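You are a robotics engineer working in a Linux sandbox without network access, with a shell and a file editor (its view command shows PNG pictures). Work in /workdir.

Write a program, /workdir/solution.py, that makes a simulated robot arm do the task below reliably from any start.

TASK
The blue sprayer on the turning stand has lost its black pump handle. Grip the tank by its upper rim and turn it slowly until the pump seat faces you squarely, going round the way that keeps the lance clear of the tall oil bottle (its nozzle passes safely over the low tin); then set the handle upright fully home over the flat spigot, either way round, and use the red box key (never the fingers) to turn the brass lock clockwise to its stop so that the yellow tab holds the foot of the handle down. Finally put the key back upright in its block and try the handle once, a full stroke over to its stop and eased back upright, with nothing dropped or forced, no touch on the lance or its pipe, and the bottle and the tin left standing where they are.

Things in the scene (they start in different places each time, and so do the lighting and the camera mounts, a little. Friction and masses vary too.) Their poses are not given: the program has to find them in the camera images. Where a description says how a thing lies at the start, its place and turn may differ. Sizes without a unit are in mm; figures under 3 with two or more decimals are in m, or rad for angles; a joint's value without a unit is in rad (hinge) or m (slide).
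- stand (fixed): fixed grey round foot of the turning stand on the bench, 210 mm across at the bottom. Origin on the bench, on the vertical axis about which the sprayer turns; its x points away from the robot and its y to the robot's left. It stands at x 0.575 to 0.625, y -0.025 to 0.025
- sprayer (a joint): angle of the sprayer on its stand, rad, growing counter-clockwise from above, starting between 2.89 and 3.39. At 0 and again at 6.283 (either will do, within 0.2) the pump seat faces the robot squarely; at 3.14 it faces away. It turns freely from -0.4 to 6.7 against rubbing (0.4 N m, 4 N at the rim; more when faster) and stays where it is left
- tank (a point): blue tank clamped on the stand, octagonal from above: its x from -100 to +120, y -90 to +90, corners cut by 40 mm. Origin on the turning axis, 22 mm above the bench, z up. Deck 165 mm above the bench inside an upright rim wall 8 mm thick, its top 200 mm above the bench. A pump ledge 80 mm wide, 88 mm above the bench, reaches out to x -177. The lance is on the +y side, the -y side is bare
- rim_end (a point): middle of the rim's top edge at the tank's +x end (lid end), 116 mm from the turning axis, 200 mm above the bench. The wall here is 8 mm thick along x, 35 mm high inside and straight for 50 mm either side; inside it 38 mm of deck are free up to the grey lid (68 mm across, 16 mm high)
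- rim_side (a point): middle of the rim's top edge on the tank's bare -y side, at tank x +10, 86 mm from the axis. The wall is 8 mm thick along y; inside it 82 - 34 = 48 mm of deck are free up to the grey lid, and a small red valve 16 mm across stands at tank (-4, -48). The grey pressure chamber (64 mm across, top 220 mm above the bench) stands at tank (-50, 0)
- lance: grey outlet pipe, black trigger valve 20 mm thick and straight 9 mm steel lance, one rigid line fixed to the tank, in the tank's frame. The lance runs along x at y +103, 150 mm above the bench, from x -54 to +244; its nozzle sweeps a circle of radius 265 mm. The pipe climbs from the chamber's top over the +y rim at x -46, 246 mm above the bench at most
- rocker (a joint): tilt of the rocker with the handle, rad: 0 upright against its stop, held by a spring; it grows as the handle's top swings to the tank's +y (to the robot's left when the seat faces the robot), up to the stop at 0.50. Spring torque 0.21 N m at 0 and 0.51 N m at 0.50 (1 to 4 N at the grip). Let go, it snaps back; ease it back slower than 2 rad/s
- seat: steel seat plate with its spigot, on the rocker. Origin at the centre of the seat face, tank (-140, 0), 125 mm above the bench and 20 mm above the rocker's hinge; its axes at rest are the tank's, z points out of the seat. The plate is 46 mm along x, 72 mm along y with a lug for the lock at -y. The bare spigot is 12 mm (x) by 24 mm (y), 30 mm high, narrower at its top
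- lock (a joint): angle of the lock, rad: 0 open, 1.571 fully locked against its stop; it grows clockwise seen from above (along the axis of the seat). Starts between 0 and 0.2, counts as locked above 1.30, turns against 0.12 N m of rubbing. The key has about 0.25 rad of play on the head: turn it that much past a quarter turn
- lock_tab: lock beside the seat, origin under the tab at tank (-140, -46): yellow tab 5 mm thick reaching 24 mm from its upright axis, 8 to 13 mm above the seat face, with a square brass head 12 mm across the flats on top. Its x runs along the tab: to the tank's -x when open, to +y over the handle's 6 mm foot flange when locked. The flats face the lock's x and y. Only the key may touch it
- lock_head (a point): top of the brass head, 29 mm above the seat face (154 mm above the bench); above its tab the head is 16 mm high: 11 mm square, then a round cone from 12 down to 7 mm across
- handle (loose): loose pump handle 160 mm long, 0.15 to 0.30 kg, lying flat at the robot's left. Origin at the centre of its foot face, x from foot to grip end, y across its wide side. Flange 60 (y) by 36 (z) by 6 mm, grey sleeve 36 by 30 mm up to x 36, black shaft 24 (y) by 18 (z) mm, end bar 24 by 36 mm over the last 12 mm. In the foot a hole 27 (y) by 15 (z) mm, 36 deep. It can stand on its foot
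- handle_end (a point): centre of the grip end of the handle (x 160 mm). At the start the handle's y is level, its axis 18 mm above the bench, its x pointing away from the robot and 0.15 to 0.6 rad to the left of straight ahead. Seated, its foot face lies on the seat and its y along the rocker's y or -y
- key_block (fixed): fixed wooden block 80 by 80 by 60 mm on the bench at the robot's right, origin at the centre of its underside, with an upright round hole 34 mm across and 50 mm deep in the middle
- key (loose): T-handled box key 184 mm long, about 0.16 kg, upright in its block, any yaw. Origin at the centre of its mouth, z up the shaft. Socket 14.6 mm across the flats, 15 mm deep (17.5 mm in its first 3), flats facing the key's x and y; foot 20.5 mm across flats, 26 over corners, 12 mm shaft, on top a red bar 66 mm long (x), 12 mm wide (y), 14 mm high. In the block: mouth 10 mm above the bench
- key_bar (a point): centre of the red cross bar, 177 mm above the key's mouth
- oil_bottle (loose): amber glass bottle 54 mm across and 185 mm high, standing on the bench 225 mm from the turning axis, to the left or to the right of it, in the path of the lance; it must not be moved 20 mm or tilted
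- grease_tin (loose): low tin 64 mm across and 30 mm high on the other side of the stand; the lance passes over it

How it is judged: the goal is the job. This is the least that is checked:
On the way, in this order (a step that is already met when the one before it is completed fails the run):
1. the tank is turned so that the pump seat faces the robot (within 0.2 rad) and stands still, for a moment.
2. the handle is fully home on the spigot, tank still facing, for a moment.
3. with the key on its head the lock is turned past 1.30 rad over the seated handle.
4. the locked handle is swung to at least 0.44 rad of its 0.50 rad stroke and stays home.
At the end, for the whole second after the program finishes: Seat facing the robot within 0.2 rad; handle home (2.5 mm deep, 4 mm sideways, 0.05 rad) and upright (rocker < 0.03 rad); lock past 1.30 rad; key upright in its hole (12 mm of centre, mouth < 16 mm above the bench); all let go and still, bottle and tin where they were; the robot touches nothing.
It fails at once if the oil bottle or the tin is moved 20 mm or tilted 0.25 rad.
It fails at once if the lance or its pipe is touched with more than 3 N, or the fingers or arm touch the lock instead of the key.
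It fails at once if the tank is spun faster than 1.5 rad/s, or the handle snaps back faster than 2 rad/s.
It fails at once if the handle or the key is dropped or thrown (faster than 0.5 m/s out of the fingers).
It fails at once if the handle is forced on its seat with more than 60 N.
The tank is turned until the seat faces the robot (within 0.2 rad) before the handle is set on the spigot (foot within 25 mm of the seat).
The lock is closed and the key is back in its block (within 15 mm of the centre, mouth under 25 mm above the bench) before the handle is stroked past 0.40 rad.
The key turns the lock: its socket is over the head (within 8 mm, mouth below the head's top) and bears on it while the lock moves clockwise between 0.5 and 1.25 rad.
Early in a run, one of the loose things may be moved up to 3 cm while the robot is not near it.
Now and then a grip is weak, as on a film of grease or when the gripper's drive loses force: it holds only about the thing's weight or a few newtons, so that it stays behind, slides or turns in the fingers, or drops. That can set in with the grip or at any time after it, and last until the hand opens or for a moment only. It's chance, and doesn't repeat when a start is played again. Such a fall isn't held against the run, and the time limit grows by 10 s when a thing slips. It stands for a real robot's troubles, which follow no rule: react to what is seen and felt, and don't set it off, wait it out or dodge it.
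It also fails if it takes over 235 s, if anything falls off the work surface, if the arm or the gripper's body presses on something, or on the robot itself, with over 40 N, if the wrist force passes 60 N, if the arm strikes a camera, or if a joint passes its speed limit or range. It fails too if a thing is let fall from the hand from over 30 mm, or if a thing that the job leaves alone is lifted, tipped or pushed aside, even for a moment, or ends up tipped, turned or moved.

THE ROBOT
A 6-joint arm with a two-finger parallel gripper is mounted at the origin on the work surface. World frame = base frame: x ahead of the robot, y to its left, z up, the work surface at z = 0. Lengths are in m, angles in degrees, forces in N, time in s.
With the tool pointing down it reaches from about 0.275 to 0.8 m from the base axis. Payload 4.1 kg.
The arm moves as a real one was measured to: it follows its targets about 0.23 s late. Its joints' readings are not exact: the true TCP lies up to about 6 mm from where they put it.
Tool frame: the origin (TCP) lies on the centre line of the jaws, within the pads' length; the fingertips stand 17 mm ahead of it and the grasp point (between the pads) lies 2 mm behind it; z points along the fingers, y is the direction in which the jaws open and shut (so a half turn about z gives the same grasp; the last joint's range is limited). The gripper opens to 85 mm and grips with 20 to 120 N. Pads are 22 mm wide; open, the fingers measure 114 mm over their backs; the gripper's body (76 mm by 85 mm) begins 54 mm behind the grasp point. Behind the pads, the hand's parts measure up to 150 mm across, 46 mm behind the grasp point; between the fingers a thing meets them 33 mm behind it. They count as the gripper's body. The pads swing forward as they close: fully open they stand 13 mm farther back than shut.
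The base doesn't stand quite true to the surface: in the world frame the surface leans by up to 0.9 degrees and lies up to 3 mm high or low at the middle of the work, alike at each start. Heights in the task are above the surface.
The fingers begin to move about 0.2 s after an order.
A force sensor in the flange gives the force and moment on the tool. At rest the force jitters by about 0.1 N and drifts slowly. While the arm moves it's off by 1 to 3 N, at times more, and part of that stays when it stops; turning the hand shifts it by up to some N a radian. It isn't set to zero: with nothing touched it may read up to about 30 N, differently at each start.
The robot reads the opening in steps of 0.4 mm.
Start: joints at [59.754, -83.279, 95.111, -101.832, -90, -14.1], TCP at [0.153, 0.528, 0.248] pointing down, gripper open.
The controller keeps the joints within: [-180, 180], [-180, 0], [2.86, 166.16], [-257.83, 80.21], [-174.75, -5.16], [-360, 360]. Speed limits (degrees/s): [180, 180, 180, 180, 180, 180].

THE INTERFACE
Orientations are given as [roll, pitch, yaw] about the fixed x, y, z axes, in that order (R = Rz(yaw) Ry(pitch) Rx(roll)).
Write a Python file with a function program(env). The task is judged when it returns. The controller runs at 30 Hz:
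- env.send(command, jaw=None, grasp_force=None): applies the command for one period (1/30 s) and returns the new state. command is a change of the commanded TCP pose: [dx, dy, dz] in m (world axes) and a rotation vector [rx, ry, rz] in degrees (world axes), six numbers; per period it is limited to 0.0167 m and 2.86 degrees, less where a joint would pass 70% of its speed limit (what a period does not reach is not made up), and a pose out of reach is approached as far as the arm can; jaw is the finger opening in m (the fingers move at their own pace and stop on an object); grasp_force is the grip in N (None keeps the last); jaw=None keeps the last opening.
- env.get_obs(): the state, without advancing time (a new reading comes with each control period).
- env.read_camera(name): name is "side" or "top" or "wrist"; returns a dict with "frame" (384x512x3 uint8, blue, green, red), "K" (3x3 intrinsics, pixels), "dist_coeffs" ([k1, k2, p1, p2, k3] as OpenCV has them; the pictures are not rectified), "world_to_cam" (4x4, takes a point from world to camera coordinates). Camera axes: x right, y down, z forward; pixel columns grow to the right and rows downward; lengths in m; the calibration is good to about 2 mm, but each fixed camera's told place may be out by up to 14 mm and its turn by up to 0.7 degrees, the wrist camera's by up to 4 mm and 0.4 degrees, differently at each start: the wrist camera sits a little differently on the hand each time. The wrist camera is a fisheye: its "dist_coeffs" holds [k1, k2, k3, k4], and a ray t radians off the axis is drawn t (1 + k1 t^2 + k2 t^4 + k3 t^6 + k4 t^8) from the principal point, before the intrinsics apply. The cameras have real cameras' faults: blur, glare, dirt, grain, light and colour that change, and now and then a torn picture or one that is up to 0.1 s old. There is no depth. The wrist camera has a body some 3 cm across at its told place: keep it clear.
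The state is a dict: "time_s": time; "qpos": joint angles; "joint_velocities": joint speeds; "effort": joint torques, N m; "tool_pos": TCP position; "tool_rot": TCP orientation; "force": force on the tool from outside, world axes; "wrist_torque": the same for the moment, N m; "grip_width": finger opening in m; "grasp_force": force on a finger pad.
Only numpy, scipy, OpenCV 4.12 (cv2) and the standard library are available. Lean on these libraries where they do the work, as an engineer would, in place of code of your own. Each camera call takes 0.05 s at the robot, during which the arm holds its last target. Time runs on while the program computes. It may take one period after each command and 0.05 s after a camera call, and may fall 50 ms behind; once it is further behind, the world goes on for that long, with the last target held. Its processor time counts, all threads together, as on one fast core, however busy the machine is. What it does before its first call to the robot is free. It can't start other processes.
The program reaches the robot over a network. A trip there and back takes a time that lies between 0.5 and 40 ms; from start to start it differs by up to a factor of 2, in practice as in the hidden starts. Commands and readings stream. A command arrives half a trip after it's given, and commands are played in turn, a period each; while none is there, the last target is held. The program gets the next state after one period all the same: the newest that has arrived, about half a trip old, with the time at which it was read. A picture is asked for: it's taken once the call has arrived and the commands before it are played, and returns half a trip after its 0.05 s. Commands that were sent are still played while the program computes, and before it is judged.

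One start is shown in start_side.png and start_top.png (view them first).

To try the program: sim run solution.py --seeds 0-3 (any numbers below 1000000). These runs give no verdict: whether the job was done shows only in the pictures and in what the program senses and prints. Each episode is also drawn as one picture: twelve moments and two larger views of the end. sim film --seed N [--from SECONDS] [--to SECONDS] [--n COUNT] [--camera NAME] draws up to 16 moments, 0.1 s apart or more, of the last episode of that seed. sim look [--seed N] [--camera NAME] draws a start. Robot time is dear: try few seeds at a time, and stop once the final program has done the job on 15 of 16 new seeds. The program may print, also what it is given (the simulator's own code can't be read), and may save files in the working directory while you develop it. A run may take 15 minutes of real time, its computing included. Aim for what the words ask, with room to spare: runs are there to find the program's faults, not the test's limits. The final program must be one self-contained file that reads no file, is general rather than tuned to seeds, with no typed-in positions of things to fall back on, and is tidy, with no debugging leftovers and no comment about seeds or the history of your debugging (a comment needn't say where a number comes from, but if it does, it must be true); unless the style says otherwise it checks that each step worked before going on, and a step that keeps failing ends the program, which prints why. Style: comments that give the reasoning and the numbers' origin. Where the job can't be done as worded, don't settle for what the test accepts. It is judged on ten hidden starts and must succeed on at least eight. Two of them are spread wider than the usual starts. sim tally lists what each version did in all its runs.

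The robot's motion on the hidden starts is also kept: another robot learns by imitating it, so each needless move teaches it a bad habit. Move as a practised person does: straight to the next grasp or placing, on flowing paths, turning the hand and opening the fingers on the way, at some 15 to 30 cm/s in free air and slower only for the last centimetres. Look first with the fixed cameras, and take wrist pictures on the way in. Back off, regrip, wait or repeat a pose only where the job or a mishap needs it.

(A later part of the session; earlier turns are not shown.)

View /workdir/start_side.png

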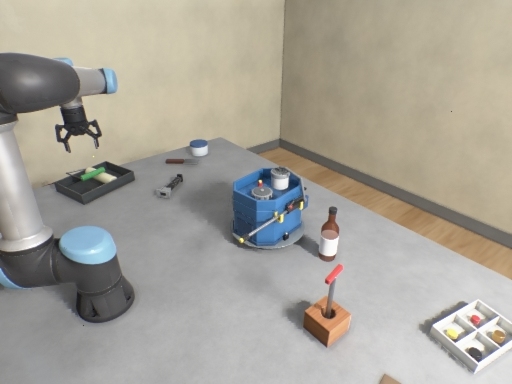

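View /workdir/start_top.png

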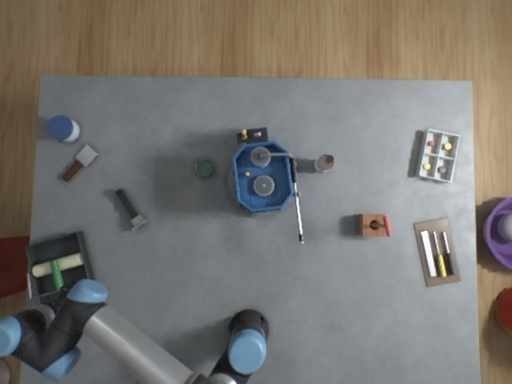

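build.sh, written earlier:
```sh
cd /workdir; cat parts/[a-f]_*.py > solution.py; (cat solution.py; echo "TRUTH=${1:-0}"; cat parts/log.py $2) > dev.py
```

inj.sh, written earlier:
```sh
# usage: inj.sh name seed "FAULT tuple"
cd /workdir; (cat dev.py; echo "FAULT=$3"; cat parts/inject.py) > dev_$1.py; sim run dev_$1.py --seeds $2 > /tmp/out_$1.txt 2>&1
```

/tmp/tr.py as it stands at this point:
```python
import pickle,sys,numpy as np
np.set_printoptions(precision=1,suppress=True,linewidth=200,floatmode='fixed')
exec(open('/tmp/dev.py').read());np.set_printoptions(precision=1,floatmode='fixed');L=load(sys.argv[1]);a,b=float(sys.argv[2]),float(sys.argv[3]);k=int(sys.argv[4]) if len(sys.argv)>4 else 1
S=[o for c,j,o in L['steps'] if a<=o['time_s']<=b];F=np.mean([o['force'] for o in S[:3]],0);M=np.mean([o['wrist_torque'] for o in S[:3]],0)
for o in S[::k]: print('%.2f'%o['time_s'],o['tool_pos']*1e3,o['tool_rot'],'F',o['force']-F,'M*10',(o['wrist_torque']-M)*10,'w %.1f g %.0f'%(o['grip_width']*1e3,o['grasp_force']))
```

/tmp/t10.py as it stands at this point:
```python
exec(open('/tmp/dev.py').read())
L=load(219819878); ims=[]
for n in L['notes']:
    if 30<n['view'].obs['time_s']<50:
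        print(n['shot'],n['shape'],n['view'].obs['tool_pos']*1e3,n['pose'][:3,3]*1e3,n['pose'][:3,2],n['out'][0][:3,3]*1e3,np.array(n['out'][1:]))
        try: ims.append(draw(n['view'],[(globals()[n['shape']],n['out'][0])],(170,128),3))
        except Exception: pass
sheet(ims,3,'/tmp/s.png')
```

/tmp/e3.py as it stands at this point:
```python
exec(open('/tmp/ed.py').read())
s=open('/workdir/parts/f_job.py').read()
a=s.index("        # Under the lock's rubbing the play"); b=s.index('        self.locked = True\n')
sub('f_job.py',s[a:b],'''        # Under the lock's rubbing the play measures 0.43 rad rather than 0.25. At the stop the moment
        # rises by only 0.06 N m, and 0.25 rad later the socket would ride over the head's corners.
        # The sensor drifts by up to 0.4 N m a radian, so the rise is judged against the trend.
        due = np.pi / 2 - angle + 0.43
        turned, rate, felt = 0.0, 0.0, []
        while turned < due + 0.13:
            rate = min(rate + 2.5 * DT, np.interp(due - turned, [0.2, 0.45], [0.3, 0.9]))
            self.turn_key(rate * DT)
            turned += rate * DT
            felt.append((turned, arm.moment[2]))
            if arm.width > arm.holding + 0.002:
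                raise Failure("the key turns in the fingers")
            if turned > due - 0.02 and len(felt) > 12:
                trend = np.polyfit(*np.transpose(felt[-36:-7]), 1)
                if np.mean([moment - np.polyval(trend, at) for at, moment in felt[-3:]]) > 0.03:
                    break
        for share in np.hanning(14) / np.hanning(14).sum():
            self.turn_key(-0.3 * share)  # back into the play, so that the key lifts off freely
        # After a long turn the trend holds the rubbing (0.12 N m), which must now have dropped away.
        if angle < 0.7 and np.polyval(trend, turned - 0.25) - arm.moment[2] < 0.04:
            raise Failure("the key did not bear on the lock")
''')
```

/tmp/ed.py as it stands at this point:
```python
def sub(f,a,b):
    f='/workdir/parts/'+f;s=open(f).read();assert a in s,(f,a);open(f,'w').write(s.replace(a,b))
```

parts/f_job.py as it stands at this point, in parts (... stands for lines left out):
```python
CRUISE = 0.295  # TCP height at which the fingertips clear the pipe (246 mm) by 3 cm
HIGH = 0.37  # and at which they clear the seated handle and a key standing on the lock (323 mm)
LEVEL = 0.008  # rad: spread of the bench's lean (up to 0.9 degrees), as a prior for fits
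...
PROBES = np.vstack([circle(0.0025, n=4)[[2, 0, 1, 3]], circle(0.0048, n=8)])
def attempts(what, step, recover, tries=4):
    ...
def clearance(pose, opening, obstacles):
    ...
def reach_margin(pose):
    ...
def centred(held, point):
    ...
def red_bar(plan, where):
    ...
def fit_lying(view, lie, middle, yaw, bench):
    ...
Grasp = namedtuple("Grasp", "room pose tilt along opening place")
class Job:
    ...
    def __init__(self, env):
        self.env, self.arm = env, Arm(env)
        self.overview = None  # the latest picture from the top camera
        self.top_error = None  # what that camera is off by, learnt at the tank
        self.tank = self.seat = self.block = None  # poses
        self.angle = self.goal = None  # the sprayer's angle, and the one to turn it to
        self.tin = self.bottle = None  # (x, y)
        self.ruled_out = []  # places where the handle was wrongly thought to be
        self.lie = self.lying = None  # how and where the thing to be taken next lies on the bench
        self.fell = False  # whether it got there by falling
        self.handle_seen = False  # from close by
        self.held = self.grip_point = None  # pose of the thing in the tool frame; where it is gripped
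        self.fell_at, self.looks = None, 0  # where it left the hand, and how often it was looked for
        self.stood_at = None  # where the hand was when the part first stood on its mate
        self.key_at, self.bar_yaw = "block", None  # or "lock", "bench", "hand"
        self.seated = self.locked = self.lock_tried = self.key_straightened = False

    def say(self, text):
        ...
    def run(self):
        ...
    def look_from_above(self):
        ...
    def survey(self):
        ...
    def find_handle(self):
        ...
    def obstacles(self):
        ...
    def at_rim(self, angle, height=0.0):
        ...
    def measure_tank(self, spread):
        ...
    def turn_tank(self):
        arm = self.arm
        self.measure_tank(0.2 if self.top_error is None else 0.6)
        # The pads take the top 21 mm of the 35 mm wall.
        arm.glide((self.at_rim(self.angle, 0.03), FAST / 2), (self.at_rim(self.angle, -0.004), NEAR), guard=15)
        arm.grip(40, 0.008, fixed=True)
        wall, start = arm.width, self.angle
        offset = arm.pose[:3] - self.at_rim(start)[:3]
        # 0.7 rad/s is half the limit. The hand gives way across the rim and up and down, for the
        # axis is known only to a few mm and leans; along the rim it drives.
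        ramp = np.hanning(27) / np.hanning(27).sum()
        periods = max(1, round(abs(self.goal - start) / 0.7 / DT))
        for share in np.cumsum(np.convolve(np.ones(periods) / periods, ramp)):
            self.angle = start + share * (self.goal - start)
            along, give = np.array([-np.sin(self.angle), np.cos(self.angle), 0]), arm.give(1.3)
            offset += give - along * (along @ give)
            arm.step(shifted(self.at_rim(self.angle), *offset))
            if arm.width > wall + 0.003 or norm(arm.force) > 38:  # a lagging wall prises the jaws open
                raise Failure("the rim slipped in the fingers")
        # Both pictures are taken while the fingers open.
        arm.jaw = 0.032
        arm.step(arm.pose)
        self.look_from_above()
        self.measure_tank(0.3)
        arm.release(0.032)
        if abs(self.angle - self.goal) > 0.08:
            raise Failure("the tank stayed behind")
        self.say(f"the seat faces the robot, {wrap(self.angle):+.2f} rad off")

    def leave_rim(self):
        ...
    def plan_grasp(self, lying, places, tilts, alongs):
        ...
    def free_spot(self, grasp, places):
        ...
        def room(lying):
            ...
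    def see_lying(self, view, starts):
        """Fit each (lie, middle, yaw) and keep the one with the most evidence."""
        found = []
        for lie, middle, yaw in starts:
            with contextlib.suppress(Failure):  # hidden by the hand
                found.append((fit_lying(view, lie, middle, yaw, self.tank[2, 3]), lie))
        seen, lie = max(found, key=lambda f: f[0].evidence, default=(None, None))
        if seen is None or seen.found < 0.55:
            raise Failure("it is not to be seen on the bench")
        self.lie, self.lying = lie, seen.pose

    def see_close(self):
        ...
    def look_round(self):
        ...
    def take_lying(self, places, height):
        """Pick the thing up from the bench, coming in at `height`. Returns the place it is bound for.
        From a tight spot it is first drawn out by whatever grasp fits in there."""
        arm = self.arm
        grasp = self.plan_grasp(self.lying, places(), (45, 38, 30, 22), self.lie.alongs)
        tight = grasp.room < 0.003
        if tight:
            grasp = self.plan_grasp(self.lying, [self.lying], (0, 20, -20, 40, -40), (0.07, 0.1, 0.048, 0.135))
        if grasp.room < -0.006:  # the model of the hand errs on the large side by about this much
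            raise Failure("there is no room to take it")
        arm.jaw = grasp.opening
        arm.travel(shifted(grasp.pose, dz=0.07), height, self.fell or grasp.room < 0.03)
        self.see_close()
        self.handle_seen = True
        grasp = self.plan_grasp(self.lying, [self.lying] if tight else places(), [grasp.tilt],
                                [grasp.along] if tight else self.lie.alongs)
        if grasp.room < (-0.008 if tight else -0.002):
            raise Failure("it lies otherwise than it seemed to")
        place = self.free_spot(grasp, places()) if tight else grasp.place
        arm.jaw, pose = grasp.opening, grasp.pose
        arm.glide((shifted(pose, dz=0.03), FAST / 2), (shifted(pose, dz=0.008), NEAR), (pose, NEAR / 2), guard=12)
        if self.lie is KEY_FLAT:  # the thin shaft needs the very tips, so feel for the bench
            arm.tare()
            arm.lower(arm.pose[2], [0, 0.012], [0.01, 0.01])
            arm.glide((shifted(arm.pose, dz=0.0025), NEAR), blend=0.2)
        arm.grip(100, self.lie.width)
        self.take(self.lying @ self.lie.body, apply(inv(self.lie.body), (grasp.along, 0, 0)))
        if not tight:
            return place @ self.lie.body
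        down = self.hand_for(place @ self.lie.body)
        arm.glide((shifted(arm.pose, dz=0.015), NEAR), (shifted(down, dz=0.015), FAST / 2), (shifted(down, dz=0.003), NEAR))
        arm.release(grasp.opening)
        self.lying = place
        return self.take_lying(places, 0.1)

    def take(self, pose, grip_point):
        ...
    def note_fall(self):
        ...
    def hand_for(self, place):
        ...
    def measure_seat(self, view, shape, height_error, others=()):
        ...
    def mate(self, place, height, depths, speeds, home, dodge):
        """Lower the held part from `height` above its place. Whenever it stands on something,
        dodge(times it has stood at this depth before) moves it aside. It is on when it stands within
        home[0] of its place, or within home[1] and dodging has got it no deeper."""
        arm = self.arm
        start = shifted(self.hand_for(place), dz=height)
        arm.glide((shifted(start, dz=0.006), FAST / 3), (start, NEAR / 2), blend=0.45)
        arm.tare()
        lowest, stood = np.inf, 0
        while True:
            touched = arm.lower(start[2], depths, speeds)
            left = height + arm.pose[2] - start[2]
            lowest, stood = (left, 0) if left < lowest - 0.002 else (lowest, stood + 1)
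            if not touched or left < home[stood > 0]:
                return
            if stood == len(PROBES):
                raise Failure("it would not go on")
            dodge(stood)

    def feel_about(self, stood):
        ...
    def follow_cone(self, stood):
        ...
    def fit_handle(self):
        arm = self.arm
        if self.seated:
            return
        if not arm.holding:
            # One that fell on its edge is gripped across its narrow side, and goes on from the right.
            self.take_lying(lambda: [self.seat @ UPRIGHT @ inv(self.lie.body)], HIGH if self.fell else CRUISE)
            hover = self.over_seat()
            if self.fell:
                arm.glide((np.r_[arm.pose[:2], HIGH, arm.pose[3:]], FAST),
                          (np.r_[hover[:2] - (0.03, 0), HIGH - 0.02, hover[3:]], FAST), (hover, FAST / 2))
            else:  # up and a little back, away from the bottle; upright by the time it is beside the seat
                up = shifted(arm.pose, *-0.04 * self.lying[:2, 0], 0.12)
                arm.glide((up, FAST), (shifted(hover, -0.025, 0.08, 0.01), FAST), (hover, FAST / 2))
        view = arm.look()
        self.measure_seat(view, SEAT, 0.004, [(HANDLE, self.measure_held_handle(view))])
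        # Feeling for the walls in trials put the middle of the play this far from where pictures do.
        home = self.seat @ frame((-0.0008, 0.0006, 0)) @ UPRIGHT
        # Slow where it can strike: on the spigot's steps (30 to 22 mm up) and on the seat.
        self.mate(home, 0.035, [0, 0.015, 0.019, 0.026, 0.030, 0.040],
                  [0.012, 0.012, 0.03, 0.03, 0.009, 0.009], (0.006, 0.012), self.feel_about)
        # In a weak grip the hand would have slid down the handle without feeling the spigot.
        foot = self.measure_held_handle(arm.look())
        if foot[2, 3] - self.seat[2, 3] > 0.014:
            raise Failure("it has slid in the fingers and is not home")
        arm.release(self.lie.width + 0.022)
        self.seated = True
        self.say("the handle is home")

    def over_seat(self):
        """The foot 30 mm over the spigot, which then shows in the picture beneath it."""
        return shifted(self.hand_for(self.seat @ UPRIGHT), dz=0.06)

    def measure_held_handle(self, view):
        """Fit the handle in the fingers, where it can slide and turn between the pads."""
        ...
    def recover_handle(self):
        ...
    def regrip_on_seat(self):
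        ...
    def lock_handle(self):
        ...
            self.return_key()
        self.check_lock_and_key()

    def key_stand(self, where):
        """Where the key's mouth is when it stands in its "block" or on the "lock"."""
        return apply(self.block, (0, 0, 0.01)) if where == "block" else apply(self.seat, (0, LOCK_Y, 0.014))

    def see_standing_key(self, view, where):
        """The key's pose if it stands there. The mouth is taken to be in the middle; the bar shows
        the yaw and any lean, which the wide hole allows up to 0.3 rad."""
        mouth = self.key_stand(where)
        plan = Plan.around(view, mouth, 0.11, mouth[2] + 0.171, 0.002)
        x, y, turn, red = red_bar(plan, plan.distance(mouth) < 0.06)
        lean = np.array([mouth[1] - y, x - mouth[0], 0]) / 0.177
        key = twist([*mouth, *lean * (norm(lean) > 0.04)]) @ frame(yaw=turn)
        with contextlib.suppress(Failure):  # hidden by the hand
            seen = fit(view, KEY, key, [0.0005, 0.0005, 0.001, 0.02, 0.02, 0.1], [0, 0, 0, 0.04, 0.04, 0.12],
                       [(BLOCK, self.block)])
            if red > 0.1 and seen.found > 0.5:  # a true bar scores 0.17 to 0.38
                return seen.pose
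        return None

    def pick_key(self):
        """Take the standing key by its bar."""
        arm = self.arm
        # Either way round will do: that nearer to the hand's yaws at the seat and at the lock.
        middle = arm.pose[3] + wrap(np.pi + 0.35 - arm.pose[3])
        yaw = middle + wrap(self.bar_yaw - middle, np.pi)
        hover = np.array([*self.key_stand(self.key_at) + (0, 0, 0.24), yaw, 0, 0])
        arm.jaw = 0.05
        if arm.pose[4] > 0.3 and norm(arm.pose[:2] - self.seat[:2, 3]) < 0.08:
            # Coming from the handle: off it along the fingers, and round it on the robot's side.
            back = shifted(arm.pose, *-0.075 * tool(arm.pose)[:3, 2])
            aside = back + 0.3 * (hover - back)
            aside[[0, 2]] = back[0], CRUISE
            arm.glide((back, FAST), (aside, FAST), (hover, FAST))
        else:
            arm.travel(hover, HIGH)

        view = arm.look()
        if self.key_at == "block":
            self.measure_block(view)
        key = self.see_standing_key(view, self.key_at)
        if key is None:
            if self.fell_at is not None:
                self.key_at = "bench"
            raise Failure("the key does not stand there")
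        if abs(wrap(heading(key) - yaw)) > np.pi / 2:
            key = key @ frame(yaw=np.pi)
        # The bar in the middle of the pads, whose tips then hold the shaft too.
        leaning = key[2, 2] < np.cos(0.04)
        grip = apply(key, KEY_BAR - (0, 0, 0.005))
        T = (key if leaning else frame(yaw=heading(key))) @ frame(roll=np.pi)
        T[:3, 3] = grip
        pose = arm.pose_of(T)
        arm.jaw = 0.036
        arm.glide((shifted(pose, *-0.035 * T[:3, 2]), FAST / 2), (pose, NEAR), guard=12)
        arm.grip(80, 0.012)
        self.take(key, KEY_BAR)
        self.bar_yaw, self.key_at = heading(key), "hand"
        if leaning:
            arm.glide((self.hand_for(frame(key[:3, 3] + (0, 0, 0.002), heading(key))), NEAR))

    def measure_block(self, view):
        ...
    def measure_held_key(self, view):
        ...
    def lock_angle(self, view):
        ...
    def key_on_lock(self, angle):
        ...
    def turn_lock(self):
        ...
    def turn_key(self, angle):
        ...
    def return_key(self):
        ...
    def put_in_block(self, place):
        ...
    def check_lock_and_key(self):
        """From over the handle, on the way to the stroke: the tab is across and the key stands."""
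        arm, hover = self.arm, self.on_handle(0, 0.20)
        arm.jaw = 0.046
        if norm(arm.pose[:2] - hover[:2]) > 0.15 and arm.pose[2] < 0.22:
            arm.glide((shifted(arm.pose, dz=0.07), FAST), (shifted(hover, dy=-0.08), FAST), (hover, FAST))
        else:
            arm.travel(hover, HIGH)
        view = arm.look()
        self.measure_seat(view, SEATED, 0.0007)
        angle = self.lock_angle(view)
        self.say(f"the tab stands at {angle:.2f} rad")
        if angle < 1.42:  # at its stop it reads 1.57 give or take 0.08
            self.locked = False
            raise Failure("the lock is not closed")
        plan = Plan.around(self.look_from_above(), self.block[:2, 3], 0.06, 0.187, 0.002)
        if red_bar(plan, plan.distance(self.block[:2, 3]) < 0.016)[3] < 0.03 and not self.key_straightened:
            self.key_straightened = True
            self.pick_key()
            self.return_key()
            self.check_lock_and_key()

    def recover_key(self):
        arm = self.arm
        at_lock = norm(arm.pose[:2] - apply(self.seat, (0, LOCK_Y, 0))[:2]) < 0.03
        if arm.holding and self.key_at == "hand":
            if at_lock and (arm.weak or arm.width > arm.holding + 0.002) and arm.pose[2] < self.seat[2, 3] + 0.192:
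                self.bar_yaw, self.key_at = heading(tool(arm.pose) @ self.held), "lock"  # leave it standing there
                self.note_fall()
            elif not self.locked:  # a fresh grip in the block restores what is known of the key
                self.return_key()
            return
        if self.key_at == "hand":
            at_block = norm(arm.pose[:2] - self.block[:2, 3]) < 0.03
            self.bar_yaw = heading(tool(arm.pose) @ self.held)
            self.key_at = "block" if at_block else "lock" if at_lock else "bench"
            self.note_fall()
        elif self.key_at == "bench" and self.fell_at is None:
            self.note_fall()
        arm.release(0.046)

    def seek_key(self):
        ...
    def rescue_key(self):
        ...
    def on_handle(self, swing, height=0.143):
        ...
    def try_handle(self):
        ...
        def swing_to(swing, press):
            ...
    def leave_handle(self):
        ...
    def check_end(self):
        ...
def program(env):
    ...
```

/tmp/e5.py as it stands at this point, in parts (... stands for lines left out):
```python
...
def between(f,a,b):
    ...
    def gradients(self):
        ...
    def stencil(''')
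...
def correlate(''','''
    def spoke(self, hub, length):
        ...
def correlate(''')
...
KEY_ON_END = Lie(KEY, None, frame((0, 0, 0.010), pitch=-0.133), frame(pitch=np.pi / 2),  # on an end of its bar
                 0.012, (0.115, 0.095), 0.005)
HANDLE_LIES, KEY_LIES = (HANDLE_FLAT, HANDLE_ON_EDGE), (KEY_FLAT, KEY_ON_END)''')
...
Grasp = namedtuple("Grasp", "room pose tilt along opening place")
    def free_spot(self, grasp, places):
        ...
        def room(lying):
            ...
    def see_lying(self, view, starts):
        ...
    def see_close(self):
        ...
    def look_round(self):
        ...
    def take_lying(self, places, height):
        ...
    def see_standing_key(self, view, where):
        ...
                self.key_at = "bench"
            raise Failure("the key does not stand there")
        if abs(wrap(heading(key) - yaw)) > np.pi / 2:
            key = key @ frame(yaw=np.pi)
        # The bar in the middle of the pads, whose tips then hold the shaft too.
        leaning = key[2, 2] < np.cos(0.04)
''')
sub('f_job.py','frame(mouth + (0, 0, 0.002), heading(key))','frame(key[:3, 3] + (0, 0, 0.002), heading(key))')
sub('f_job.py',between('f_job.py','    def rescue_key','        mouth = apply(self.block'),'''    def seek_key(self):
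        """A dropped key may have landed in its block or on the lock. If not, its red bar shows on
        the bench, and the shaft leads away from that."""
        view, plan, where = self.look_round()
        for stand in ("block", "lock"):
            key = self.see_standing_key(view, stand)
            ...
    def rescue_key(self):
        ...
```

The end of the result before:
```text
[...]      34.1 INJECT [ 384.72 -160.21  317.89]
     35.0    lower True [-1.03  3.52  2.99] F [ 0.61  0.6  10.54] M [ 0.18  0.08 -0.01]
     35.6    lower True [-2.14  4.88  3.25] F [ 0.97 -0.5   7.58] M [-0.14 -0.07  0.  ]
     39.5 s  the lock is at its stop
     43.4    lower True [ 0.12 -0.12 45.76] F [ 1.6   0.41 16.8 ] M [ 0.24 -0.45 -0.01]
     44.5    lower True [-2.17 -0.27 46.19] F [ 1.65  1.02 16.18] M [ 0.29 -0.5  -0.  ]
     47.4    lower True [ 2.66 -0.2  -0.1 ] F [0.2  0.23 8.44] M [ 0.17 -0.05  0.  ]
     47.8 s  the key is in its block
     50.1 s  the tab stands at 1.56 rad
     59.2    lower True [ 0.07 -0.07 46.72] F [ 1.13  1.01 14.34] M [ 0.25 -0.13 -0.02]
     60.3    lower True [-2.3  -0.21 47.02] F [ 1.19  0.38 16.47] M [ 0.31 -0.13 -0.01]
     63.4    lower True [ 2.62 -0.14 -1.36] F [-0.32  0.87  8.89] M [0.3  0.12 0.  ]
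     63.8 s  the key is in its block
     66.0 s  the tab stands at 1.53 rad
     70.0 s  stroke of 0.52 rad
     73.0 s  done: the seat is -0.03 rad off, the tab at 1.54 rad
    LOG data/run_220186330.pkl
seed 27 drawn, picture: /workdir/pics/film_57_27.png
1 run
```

```bash
cd /workdir && cat > /tmp/t10.py <<'E'
exec(open('/tmp/dev.py').read())
ims=[]
for id in (220186330,220200069):
  L=load(id);N=L['notes'];print(id)
  for i,n in enumerate(N):
    if n['shape'] in('BLOCK','KEY','UNLOCKED','SEAT','SEATED'):
        print('%.1f'%n['view'].obs['time_s'],n['shape'],n['pose'][:3,3]*1e3,end='');pr(n['out'][0],n['out'][1:])
    if n['shape']=='BLOCK': ims.append(draw(n['view'],[(BLOCK,n['out'][0]),(KEY,N[i+1]['out'][0])],(128,128),4))
    if n['shape']=='UNLOCKED': ims.append(draw(n['view'],[(UNLOCKED,n['out'][0]),(KEY,N[i-1]['pose'])],(128,128),4,n['view'].project(apply(n['out'][0],(-.02,-.04,.04)))))
  if id==220186330:
    t=[c for nm,c,o in L['shots'] if nm=='top']; ims+=[t[2]['frame']]
sheet([cv2.resize(i,(512,512)) for i in ims],3,'/tmp/s.png')
E
python3 /tmp/t10.py; python3 /tmp/tr.py 220056704 19.9 21.1 2
```

View /tmp/s.png

```text
220186330
19.4 SEAT [ 382.48 -119.1   128.24]   [ 385.46 -116.54  125.69] [ 0.43  0.6  -0.06] [0.84 0.39]
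26.0 BLOCK [ 417.38 -485.41    0.  ]   [ 417.   -485.56    3.84] [-0.   -0.23 -0.4 ] [0.88 0.42]
26.0 KEY [ 416.76 -485.56   13.84]   [ 416.66 -485.41   13.51] [ 0.06  0.14 48.12] [0.91 0.45]
30.4 KEY [ 335.53 -172.72  174.75]   [ 335.44 -172.69  174.3 ] [ -0.01   0.01 -96.05] [0.72 0.33]
30.4 UNLOCKED [ 385.46 -116.54  125.69]   [ 383.63 -115.92  124.35] [0.13 0.8  0.2 ] [0.88 0.49]
42.0 KEY [ 416.7  -485.41   88.82]   [ 416.9  -484.67  100.53] [ -0.02  -0.02 165.29] [0.71 0.34]
50.2 SEATED [ 383.63 -115.92  124.35]   [ 385.43 -114.49  124.53] [ 0.06  0.29 -1.27] [0.86 0.4 ]
52.9 BLOCK [ 417.76 -484.56    0.  ]   [ 416.72 -484.49    5.74] [-0.02  0.1   0.22] [0.92 0.38]
52.9 KEY [ 416.83 -484.46   15.74]   [ 416.81 -484.63   15.71] [  1.69 -16.16 164.68] [0.83 0.44]
57.9 KEY [ 416.81 -484.42   90.41]   [ 416.82 -484.41   94.69] [ -0.01  -0.01 164.53] [0.81 0.39]
66.1 SEATED [ 385.43 -114.49  124.53]   [ 385.72 -114.56  124.64] [ 0.08  0.15 -1.48] [0.89 0.4 ]
73.0 SEATED [ 385.72 -114.56  124.64]   [ 385.81 -114.7   124.72] [ 0.01  0.39 -1.6 ] [0.89 0.41]
220200069
20.0 SEAT [414.24 -69.89 128.43]   [416.52 -69.92 126.19] [0.37 0.37 0.28] [0.85 0.39]
26.8 BLOCK [ 496.66 -412.11    0.  ]   [ 496.56 -413.65    3.58] [0.15 0.   0.53] [0.78 0.31]
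26.8 KEY [ 496.56 -413.81   13.58]   [ 496.88 -414.01   12.91] [-0.22  0.15 77.2 ] [0.91 0.37]
33.2 KEY [ 496.56 -413.81   13.58]   [ 496.69 -413.52   13.5 ] [ 15.89   6.35 112.63] [0.18 0.17]
33.2 KEY [ 416.74 -115.91  140.19]   [ 416.42 -115.85  140.03] [-15.29 -10.52  86.03] [0.65 0.33]
33.2 KEY [ 452.32 -285.04   13.43]   [ 453.22 -289.08   13.1 ] [  3.84  82.37 116.2 ] [0.84 0.41]
33.2 KEY [288.61  28.95  13.43]   [297.71  32.4   13.4 ] [91.38  0.01 36.85] [0.   0.07]
33.2 KEY [ 502.84 -252.86   13.43]   [ 518.48 -242.68   13.57] [  91.36    0.06 -145.23] [0.05 0.11]
37.3 KEY [ 453.48 -289.73   13.43]   [ 446.76 -291.08   14.03] [  3.47  82.39 112.19] [0.66 0.32]
42.8 KEY [ 434.13 -261.96   13.43]   [ 427.24 -268.65   13.57] [  3.82  82.36 148.73] [0.71 0.38]
50.3 KEY [ 496.47 -413.73   93.32]   [ 499.35 -416.04   93.44] [  0.12  -1.44 -40.26] [0.87 0.47]
57.9 BLOCK [ 497.56 -412.81    0.  ]   [ 495.79 -414.85    4.54] [-0.22  0.01 -0.58] [0.88 0.33]
57.9 KEY [ 495.8  -414.62   14.53]   [ 495.84 -414.49   14.71] [  0.4    1.42 137.7 ] [0.84 0.35]
63.1 KEY [ 366.71 -125.91  175.11]   [ 367.4  -125.97  173.16] [ -0.02   0.01 -95.39] [0.75 0.29]
63.1 UNLOCKED [416.52 -69.92 126.19]   [414.57 -68.51 126.3 ] [-0.3   0.19  1.84] [0.86 0.42]
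73.4 KEY [ 495.68 -414.43   89.49]   [ 495.54 -415.03   87.64] [ -0.02  -0.03 166.5 ] [0.78 0.3 ]
79.0 SEATED [414.57 -68.51 126.3 ]   [415.08 -66.15 126.4 ] [-0.12  0.39 -0.38] [0.84 0.33]
86.0 SEATED [415.08 -66.15 126.4 ]   [415.2  -67.41 126.52] [-0.19  0.22 -0.27] [0.78 0.31]
19.90 [387.4 -74.7 278.1] [179.9  44.9 179.6] F [-0.2 -0.1 -0.0] M*10 [-0.0  0.0 -0.1] w 22.5 g 98
19.97 [388.1 -77.1 277.7] [179.9  44.9 179.6] F [ 0.3 -0.2 -0.1] M*10 [ 0.1 -0.1  0.1] w 22.5 g 98
20.03 [388.4 -78.3 277.6] [179.9  44.9 179.6] F [-0.0  0.0 -0.4] M*10 [0.2 0.0 0.3] w 22.5 g 98
20.10 [388.5 -78.8 277.5] [179.9  45.0 179.7] F [ 0.4  0.5 -0.4] M*10 [0.4 0.1 0.5] w 22.5 g 98
20.62 [388.7 -79.1 277.8] [-180.0   45.0  179.7] F [0.0 0.4 2.0] M*10 [ 0.6 -4.5  0.5] w 38.7 g 0
20.68 [388.7 -79.1 277.8] [180.0  45.0 179.7] F [0.2 0.5 2.0] M*10 [ 0.6 -4.4  0.6] w 38.7 g 0
20.75 [388.7 -79.1 277.7] [-180.0   45.0  179.7] F [0.3 0.5 2.1] M*10 [ 0.5 -4.5  0.6] w 38.7 g 0
20.82 [388.7 -79.1 276.9] [-180.0   45.1  179.7] F [0.6 0.2 2.1] M*10 [ 0.7 -4.7  0.4] w 35.2 g 0
20.88 [388.9 -78.9 275.0] [180.0  45.2 179.8] F [-0.5 -0.8  3.8] M*10 [  0.4 -10.4   0.4] w 25.3 g 3
20.95 [390.0 -78.9 274.2] [-179.7   45.7 -179.8] F [-6.3 -2.0 42.5] M*10 [ -1.5 -63.6  -1.0] w 22.5 g 96
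```

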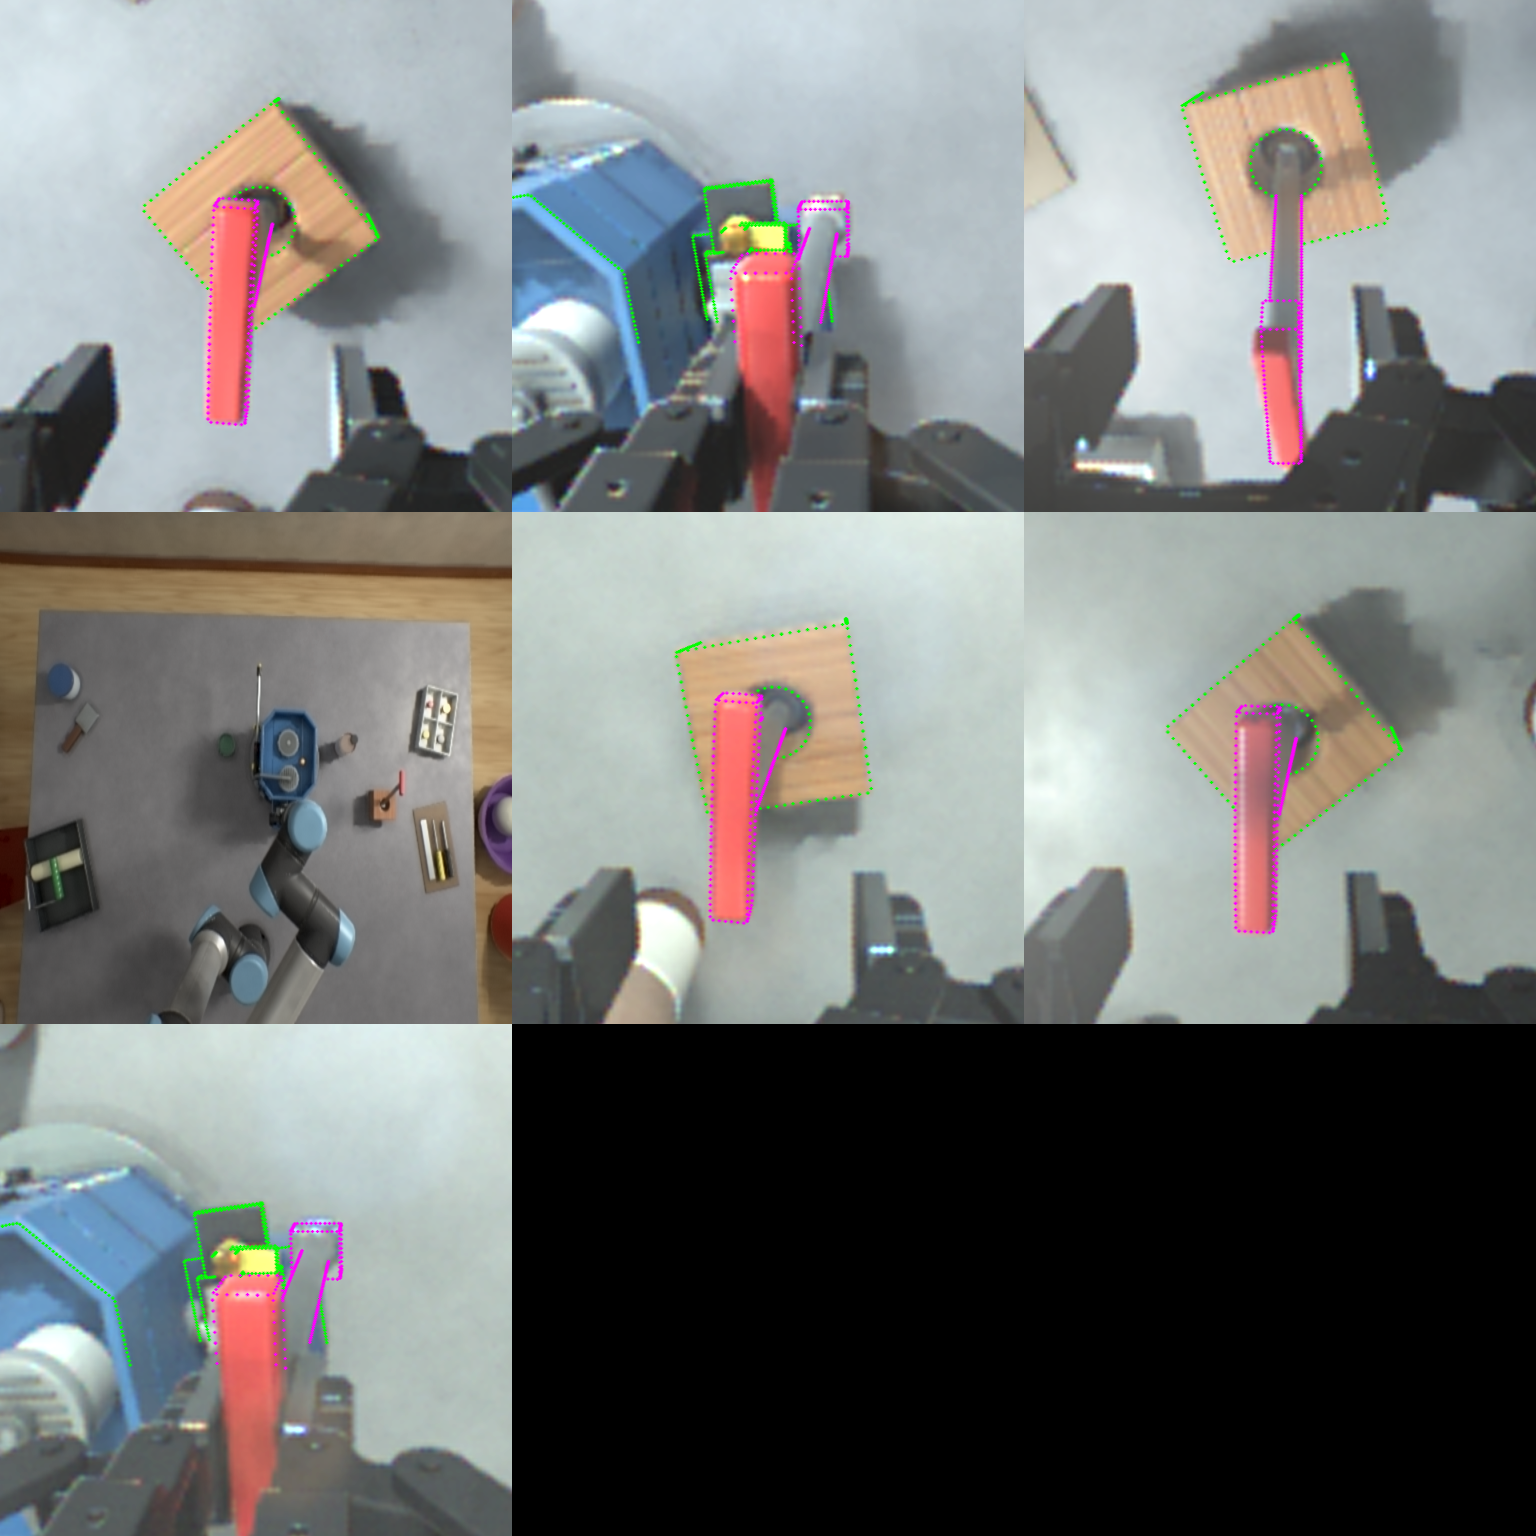

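```bash
cd /workdir && cat > /tmp/e7.py <<'E'
exec(open('/tmp/ed.py').read())
def between(f,a,b):
    s=open('/workdir/parts/'+f).read(); i=s.index(a); return s[i:s.index(b,i)]
sub('f_job.py',between('f_job.py','    def see_standing_key','        with contextlib.suppress(Failure):  # hidden by the hand\n            seen = fit(view, KEY, key'),'''    def see_standing_key(self, view, where):
        """The key's pose if it stands there. The bar shows the yaw and any lean. The wide hole allows
        a lean of 0.3 rad, with the mouth 6 mm off the middle; otherwise the mouth is in the middle."""
        mouth = self.key_stand(where)
        plan = Plan.around(view, mouth, 0.11, mouth[2] + 0.171, 0.002)
        *bar, turn, red = red_bar(plan, plan.distance(mouth) < 0.06)
        aside = (bar - mouth[:2]) * (norm(bar - mouth[:2]) > 0.007)
        mouth[:2] -= 0.12 * aside * (where == "block")
        key = twist([*mouth, *np.array([-aside[1], aside[0], 0]) / 0.165]) @ frame(yaw=turn)
''')
sub('f_job.py','[0, 0, 0, 0.04, 0.04, 0.12],','[0, 0, 0, 0.05, 0.05, 0.12],')
sub('f_job.py',"frame(key[:3, 3] + (0, 0, 0.002), heading(key))","frame(mouth + (0, 0, 0.002), heading(key))")
sub('f_job.py',"hover = np.array([*self.key_stand(self.key_at) + (0, 0, 0.24), yaw, 0, 0])","mouth = self.key_stand(self.key_at)\n        hover = np.array([*mouth + (0, 0, 0.24), yaw, 0, 0])")
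sub('f_job.py',between('f_job.py','        dodge(times it has','        arm = self.arm\n        start'),'''        dodge(times it has stood at this depth before) moves it aside, or returns True if it is on
        after all. It is on when it stands within home[0] of its place, or within home[1] and dodging
        has got it no deeper."""
''')
sub('f_job.py','''            dodge(stood)
''','''            if dodge(stood):
                return
''')
sub('f_job.py',between('f_job.py',"                  [0.012, 0.012, 0.03, 0.03, 0.009, 0.009]",'        arm.release(self.lie.width + 0.022)'),'''                  [0.012, 0.012, 0.03, 0.03, 0.009, 0.009], (0.006, 0.012),
                  lambda stood: self.foot_is_down() or self.feel_about(stood))
        if not self.foot_is_down():
            raise Failure("it has slid in the fingers and is not home")
''')
sub('f_job.py','''    def over_seat(self):''','''    def foot_is_down(self):
        """In a weak grip the hand's height says little of the handle's, so look. Below the spigot's
        lowest step (22 mm) nothing is left to hold it up."""
        return self.measure_held_handle(self.arm.look())[2, 3] - self.seat[2, 3] < 0.014

    def over_seat(self):''')
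sub('f_job.py',between('f_job.py','        if red_bar(plan, plan.distance(self.block[:2, 3]) < 0.016)','    def recover_key'),'''        if red_bar(plan, plan.distance(self.block[:2, 3]) < 0.018)[3] < 0.03 and self.straightenings < 2:
            print("the key leans in its hole; standing it up again")
            self.straightenings += 1
            self.pick_key()
            self.return_key()
            self.check_lock_and_key()

''')
sub('f_job.py','self.lock_tried = self.key_straightened = False','self.lock_tried = False\n        self.straightenings = 0')
E
python3 /tmp/e7.py; sh build.sh
sh inj.sh a 28 "(.008,2.0,True,3,.010,0)" & sh inj.sh b 29 "(.024,.9,True,.7,.004,0)" & sh inj.sh c 30 "(.012,11.3,False,.35,.012,1)" & sh inj.sh d 31 "(.024,2.2,False,.3,.012,1)" & wait; cat /tmp/out_[abcd].txt
```

View /workdir/pics/film_57_27.png

```text
seed 28: ran (64.88 s, 1.03 s of it while the program computed)
  peaks (forces smoothed over 0.04 s; joint_speed as a share of its limit): {'wrist_N': 24.15, 'joint_speed': 0.49}
  printed:
      6.8 INJECT [464.71  21.63 201.07]
    turning the tank: the rim slipped in the fingers; trying again
     15.0 s  the seat faces the robot, -0.00 rad off
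          plan room -0.000 tilt 30 along 0.100 open 0.046 [296.79 318.18  18.  ] 0.18 0.024 0.008
          plan room 0.088 tilt 0 along 0.070 open 0.046 [296.79 318.18  18.  ] 0.18 0.024 0.008
          plan room 0.087 tilt 0 along 0.070 open 0.046 [304.1  322.19  22.66] 0.16 0.024 0.008
          plan room 0.025 tilt 45 along 0.090 open 0.046 [304.1  372.19  22.66] 0.16 0.024 0.008
          plan room 0.026 tilt 45 along 0.090 open 0.046 [301.11 371.06  23.27] 0.17 0.024 0.008
     32.5    lower True [0.09 0.   1.74] F [-1.06 -0.24  7.91] M [-0.09 -1.15  0.02]
     33.1 s  the handle is home
     44.2    lower True [ 0.06 -0.03 -0.67] F [-0.21 -0.21  9.81] M [-0.01  0.29  0.  ]
     48.0 s  the lock is at its stop
     53.6    lower True [ 0.14 -0.12 -0.28] F [-0.64  1.15 13.39] M [0.42 0.26 0.01]
     54.0 s  the key is in its block
     56.6 s  the tab stands at 1.57 rad
     60.5 s  stroke of 0.52 rad
     63.5 s  done: the seat is -0.00 rad off, the tab at 1.55 rad
    LOG data/run_220414295.pkl
seed 28 drawn, picture: /workdir/pics/film_63_28.png
1 run
seed 29: ran (61.65 s, 0.7 s of it while the program computed)
  peaks (forces smoothed over 0.04 s; joint_speed as a share of its limit): {'wrist_N': 23.27, 'joint_speed': 0.47}
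  printed:
     11.0 s  the seat faces the robot, -0.00 rad off
          plan room 0.048 tilt 45 along 0.090 open 0.046 [328.08 344.32  18.  ] 0.34 0.024 0.008
          plan room 0.048 tilt 45 along 0.090 open 0.046 [341.8  313.83  22.36] 0.43 0.024 0.008
     23.0    lower True [ 0.09 -0.01  2.35] F [-1.17  0.82  8.73] M [ 0.09 -1.18  0.13]
     23.6 s  the handle is home
     34.7    lower True [0.09 0.01 1.22] F [-1.48  0.47 11.16] M [ 0.25  0.32 -0.  ]
     38.4 s  the lock is at its stop
     44.3    lower True [ 0.08 -0.12 -0.3 ] F [-0.7   0.69 11.18] M [0.38 0.24 0.  ]
     44.7 s  the key is in its block
     47.3 s  the tab stands at 1.56 rad
     50.4 INJECT [410.44  52.17 263.82]
     50.7 s  stroke of 0.44 rad
    trying the handle: the stroke was cut short; trying again
     57.2 s  stroke of 0.52 rad
     60.2 s  done: the seat is -0.01 rad off, the tab at 1.53 rad
    LOG data/run_220416141.pkl
seed 29 drawn, picture: /workdir/pics/film_62_29.png
1 run
seed 30: ran (91.77 s, 1.69 s of it while the program computed)
  peaks (forces smoothed over 0.04 s; joint_speed as a share of its limit): {'wrist_N': 47.9, 'joint_speed': 0.58}
  printed:
     11.1 s  the seat faces the robot, -0.01 rad off
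          plan room 0.064 tilt 45 along 0.090 open 0.046 [366.58 298.82  18.  ] 0.34 0.024 0.008
          plan room 0.069 tilt 45 along 0.090 open 0.046 [365.66 299.74  21.73] 0.35 0.024 0.008
     23.4    lower True [0.14 0.03 2.12] F [-0.89  1.07  8.83] M [ 0.22 -1.38  0.26]
     23.9 s  the handle is home
     34.0    lower True [ 0.04 -0.02  1.14] F [-0.02  0.33  3.11] M [0.02 0.19 0.  ]
    locking the handle: the key did not bear on the lock; trying again
     39.7 INJECT [ 413.33 -364.6   381.75]
    locking the handle: it slipped out of the fingers; trying again
    locking the handle: the key does not stand there; trying again
          plan room 0.029 tilt 30 along 0.115 open 0.034 [ 392.87 -493.55   12.14] -1.59 0.012 0.021
          plan room 0.035 tilt 30 along 0.115 open 0.034 [ 394.88 -486.36   12.78] -1.60 0.012 0.021
     57.1    lower True [ 0.07  0.02 -1.82] F [0.17 0.3  7.81] M [-1.13 -1.19  0.11]
     57.5 s  the key is in its block
     70.5    lower False [ 0.   -0.   -8.22] F [0.05 0.72 0.21] M [ 0.09 -0.01  0.01]
     74.4 s  the lock is at its stop
     80.4    lower False [ 0.   0.  -8.1] F [ 0.18 -0.4   0.4 ] M [-0.    0.01  0.01]
     80.8 s  the key is in its block
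     83.2 s  the tab stands at 1.63 rad
     87.3 s  stroke of 0.54 rad
     90.3 s  done: the seat is +0.01 rad off, the tab at 1.57 rad
    LOG data/run_220457353.pkl
seed 30 drawn, picture: /workdir/pics/film_61_30.png
1 run
seed 31: ran (29.59 s, 1.12 s of it while the program computed)
  peaks (forces smoothed over 0.04 s; joint_speed as a share of its limit): {'wrist_N': 26.84, 'joint_speed': 0.43}
  printed:
     11.1 s  the seat faces the robot, -0.01 rad off
          plan room 0.033 tilt 45 along 0.090 open 0.046 [417.95 373.38  18.  ] 0.42 0.024 0.008
          plan room 0.038 tilt 45 along 0.090 open 0.046 [412.15 366.37  23.81] 0.47 0.024 0.008
     18.6 INJECT [427.44  61.4  279.04]
    fitting the handle: the seat is not where it was expected; trying again
    fitting the handle: the seat is not where it was expected; trying again
    fitting the handle: the seat is not where it was expected; trying again
    fitting the handle: the thing looked for is out of sight; trying again
    fitting the handle: the thing looked for is out of sight; trying again
    fitting the handle: the thing looked for is out of sight; trying again
    Stopped: fitting the handle keeps failing: the thing looked for is out of sight
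    LOG data/run_220358304.pkl
seed 31 drawn, picture: /workdir/pics/film_64_31.png
1 run
```

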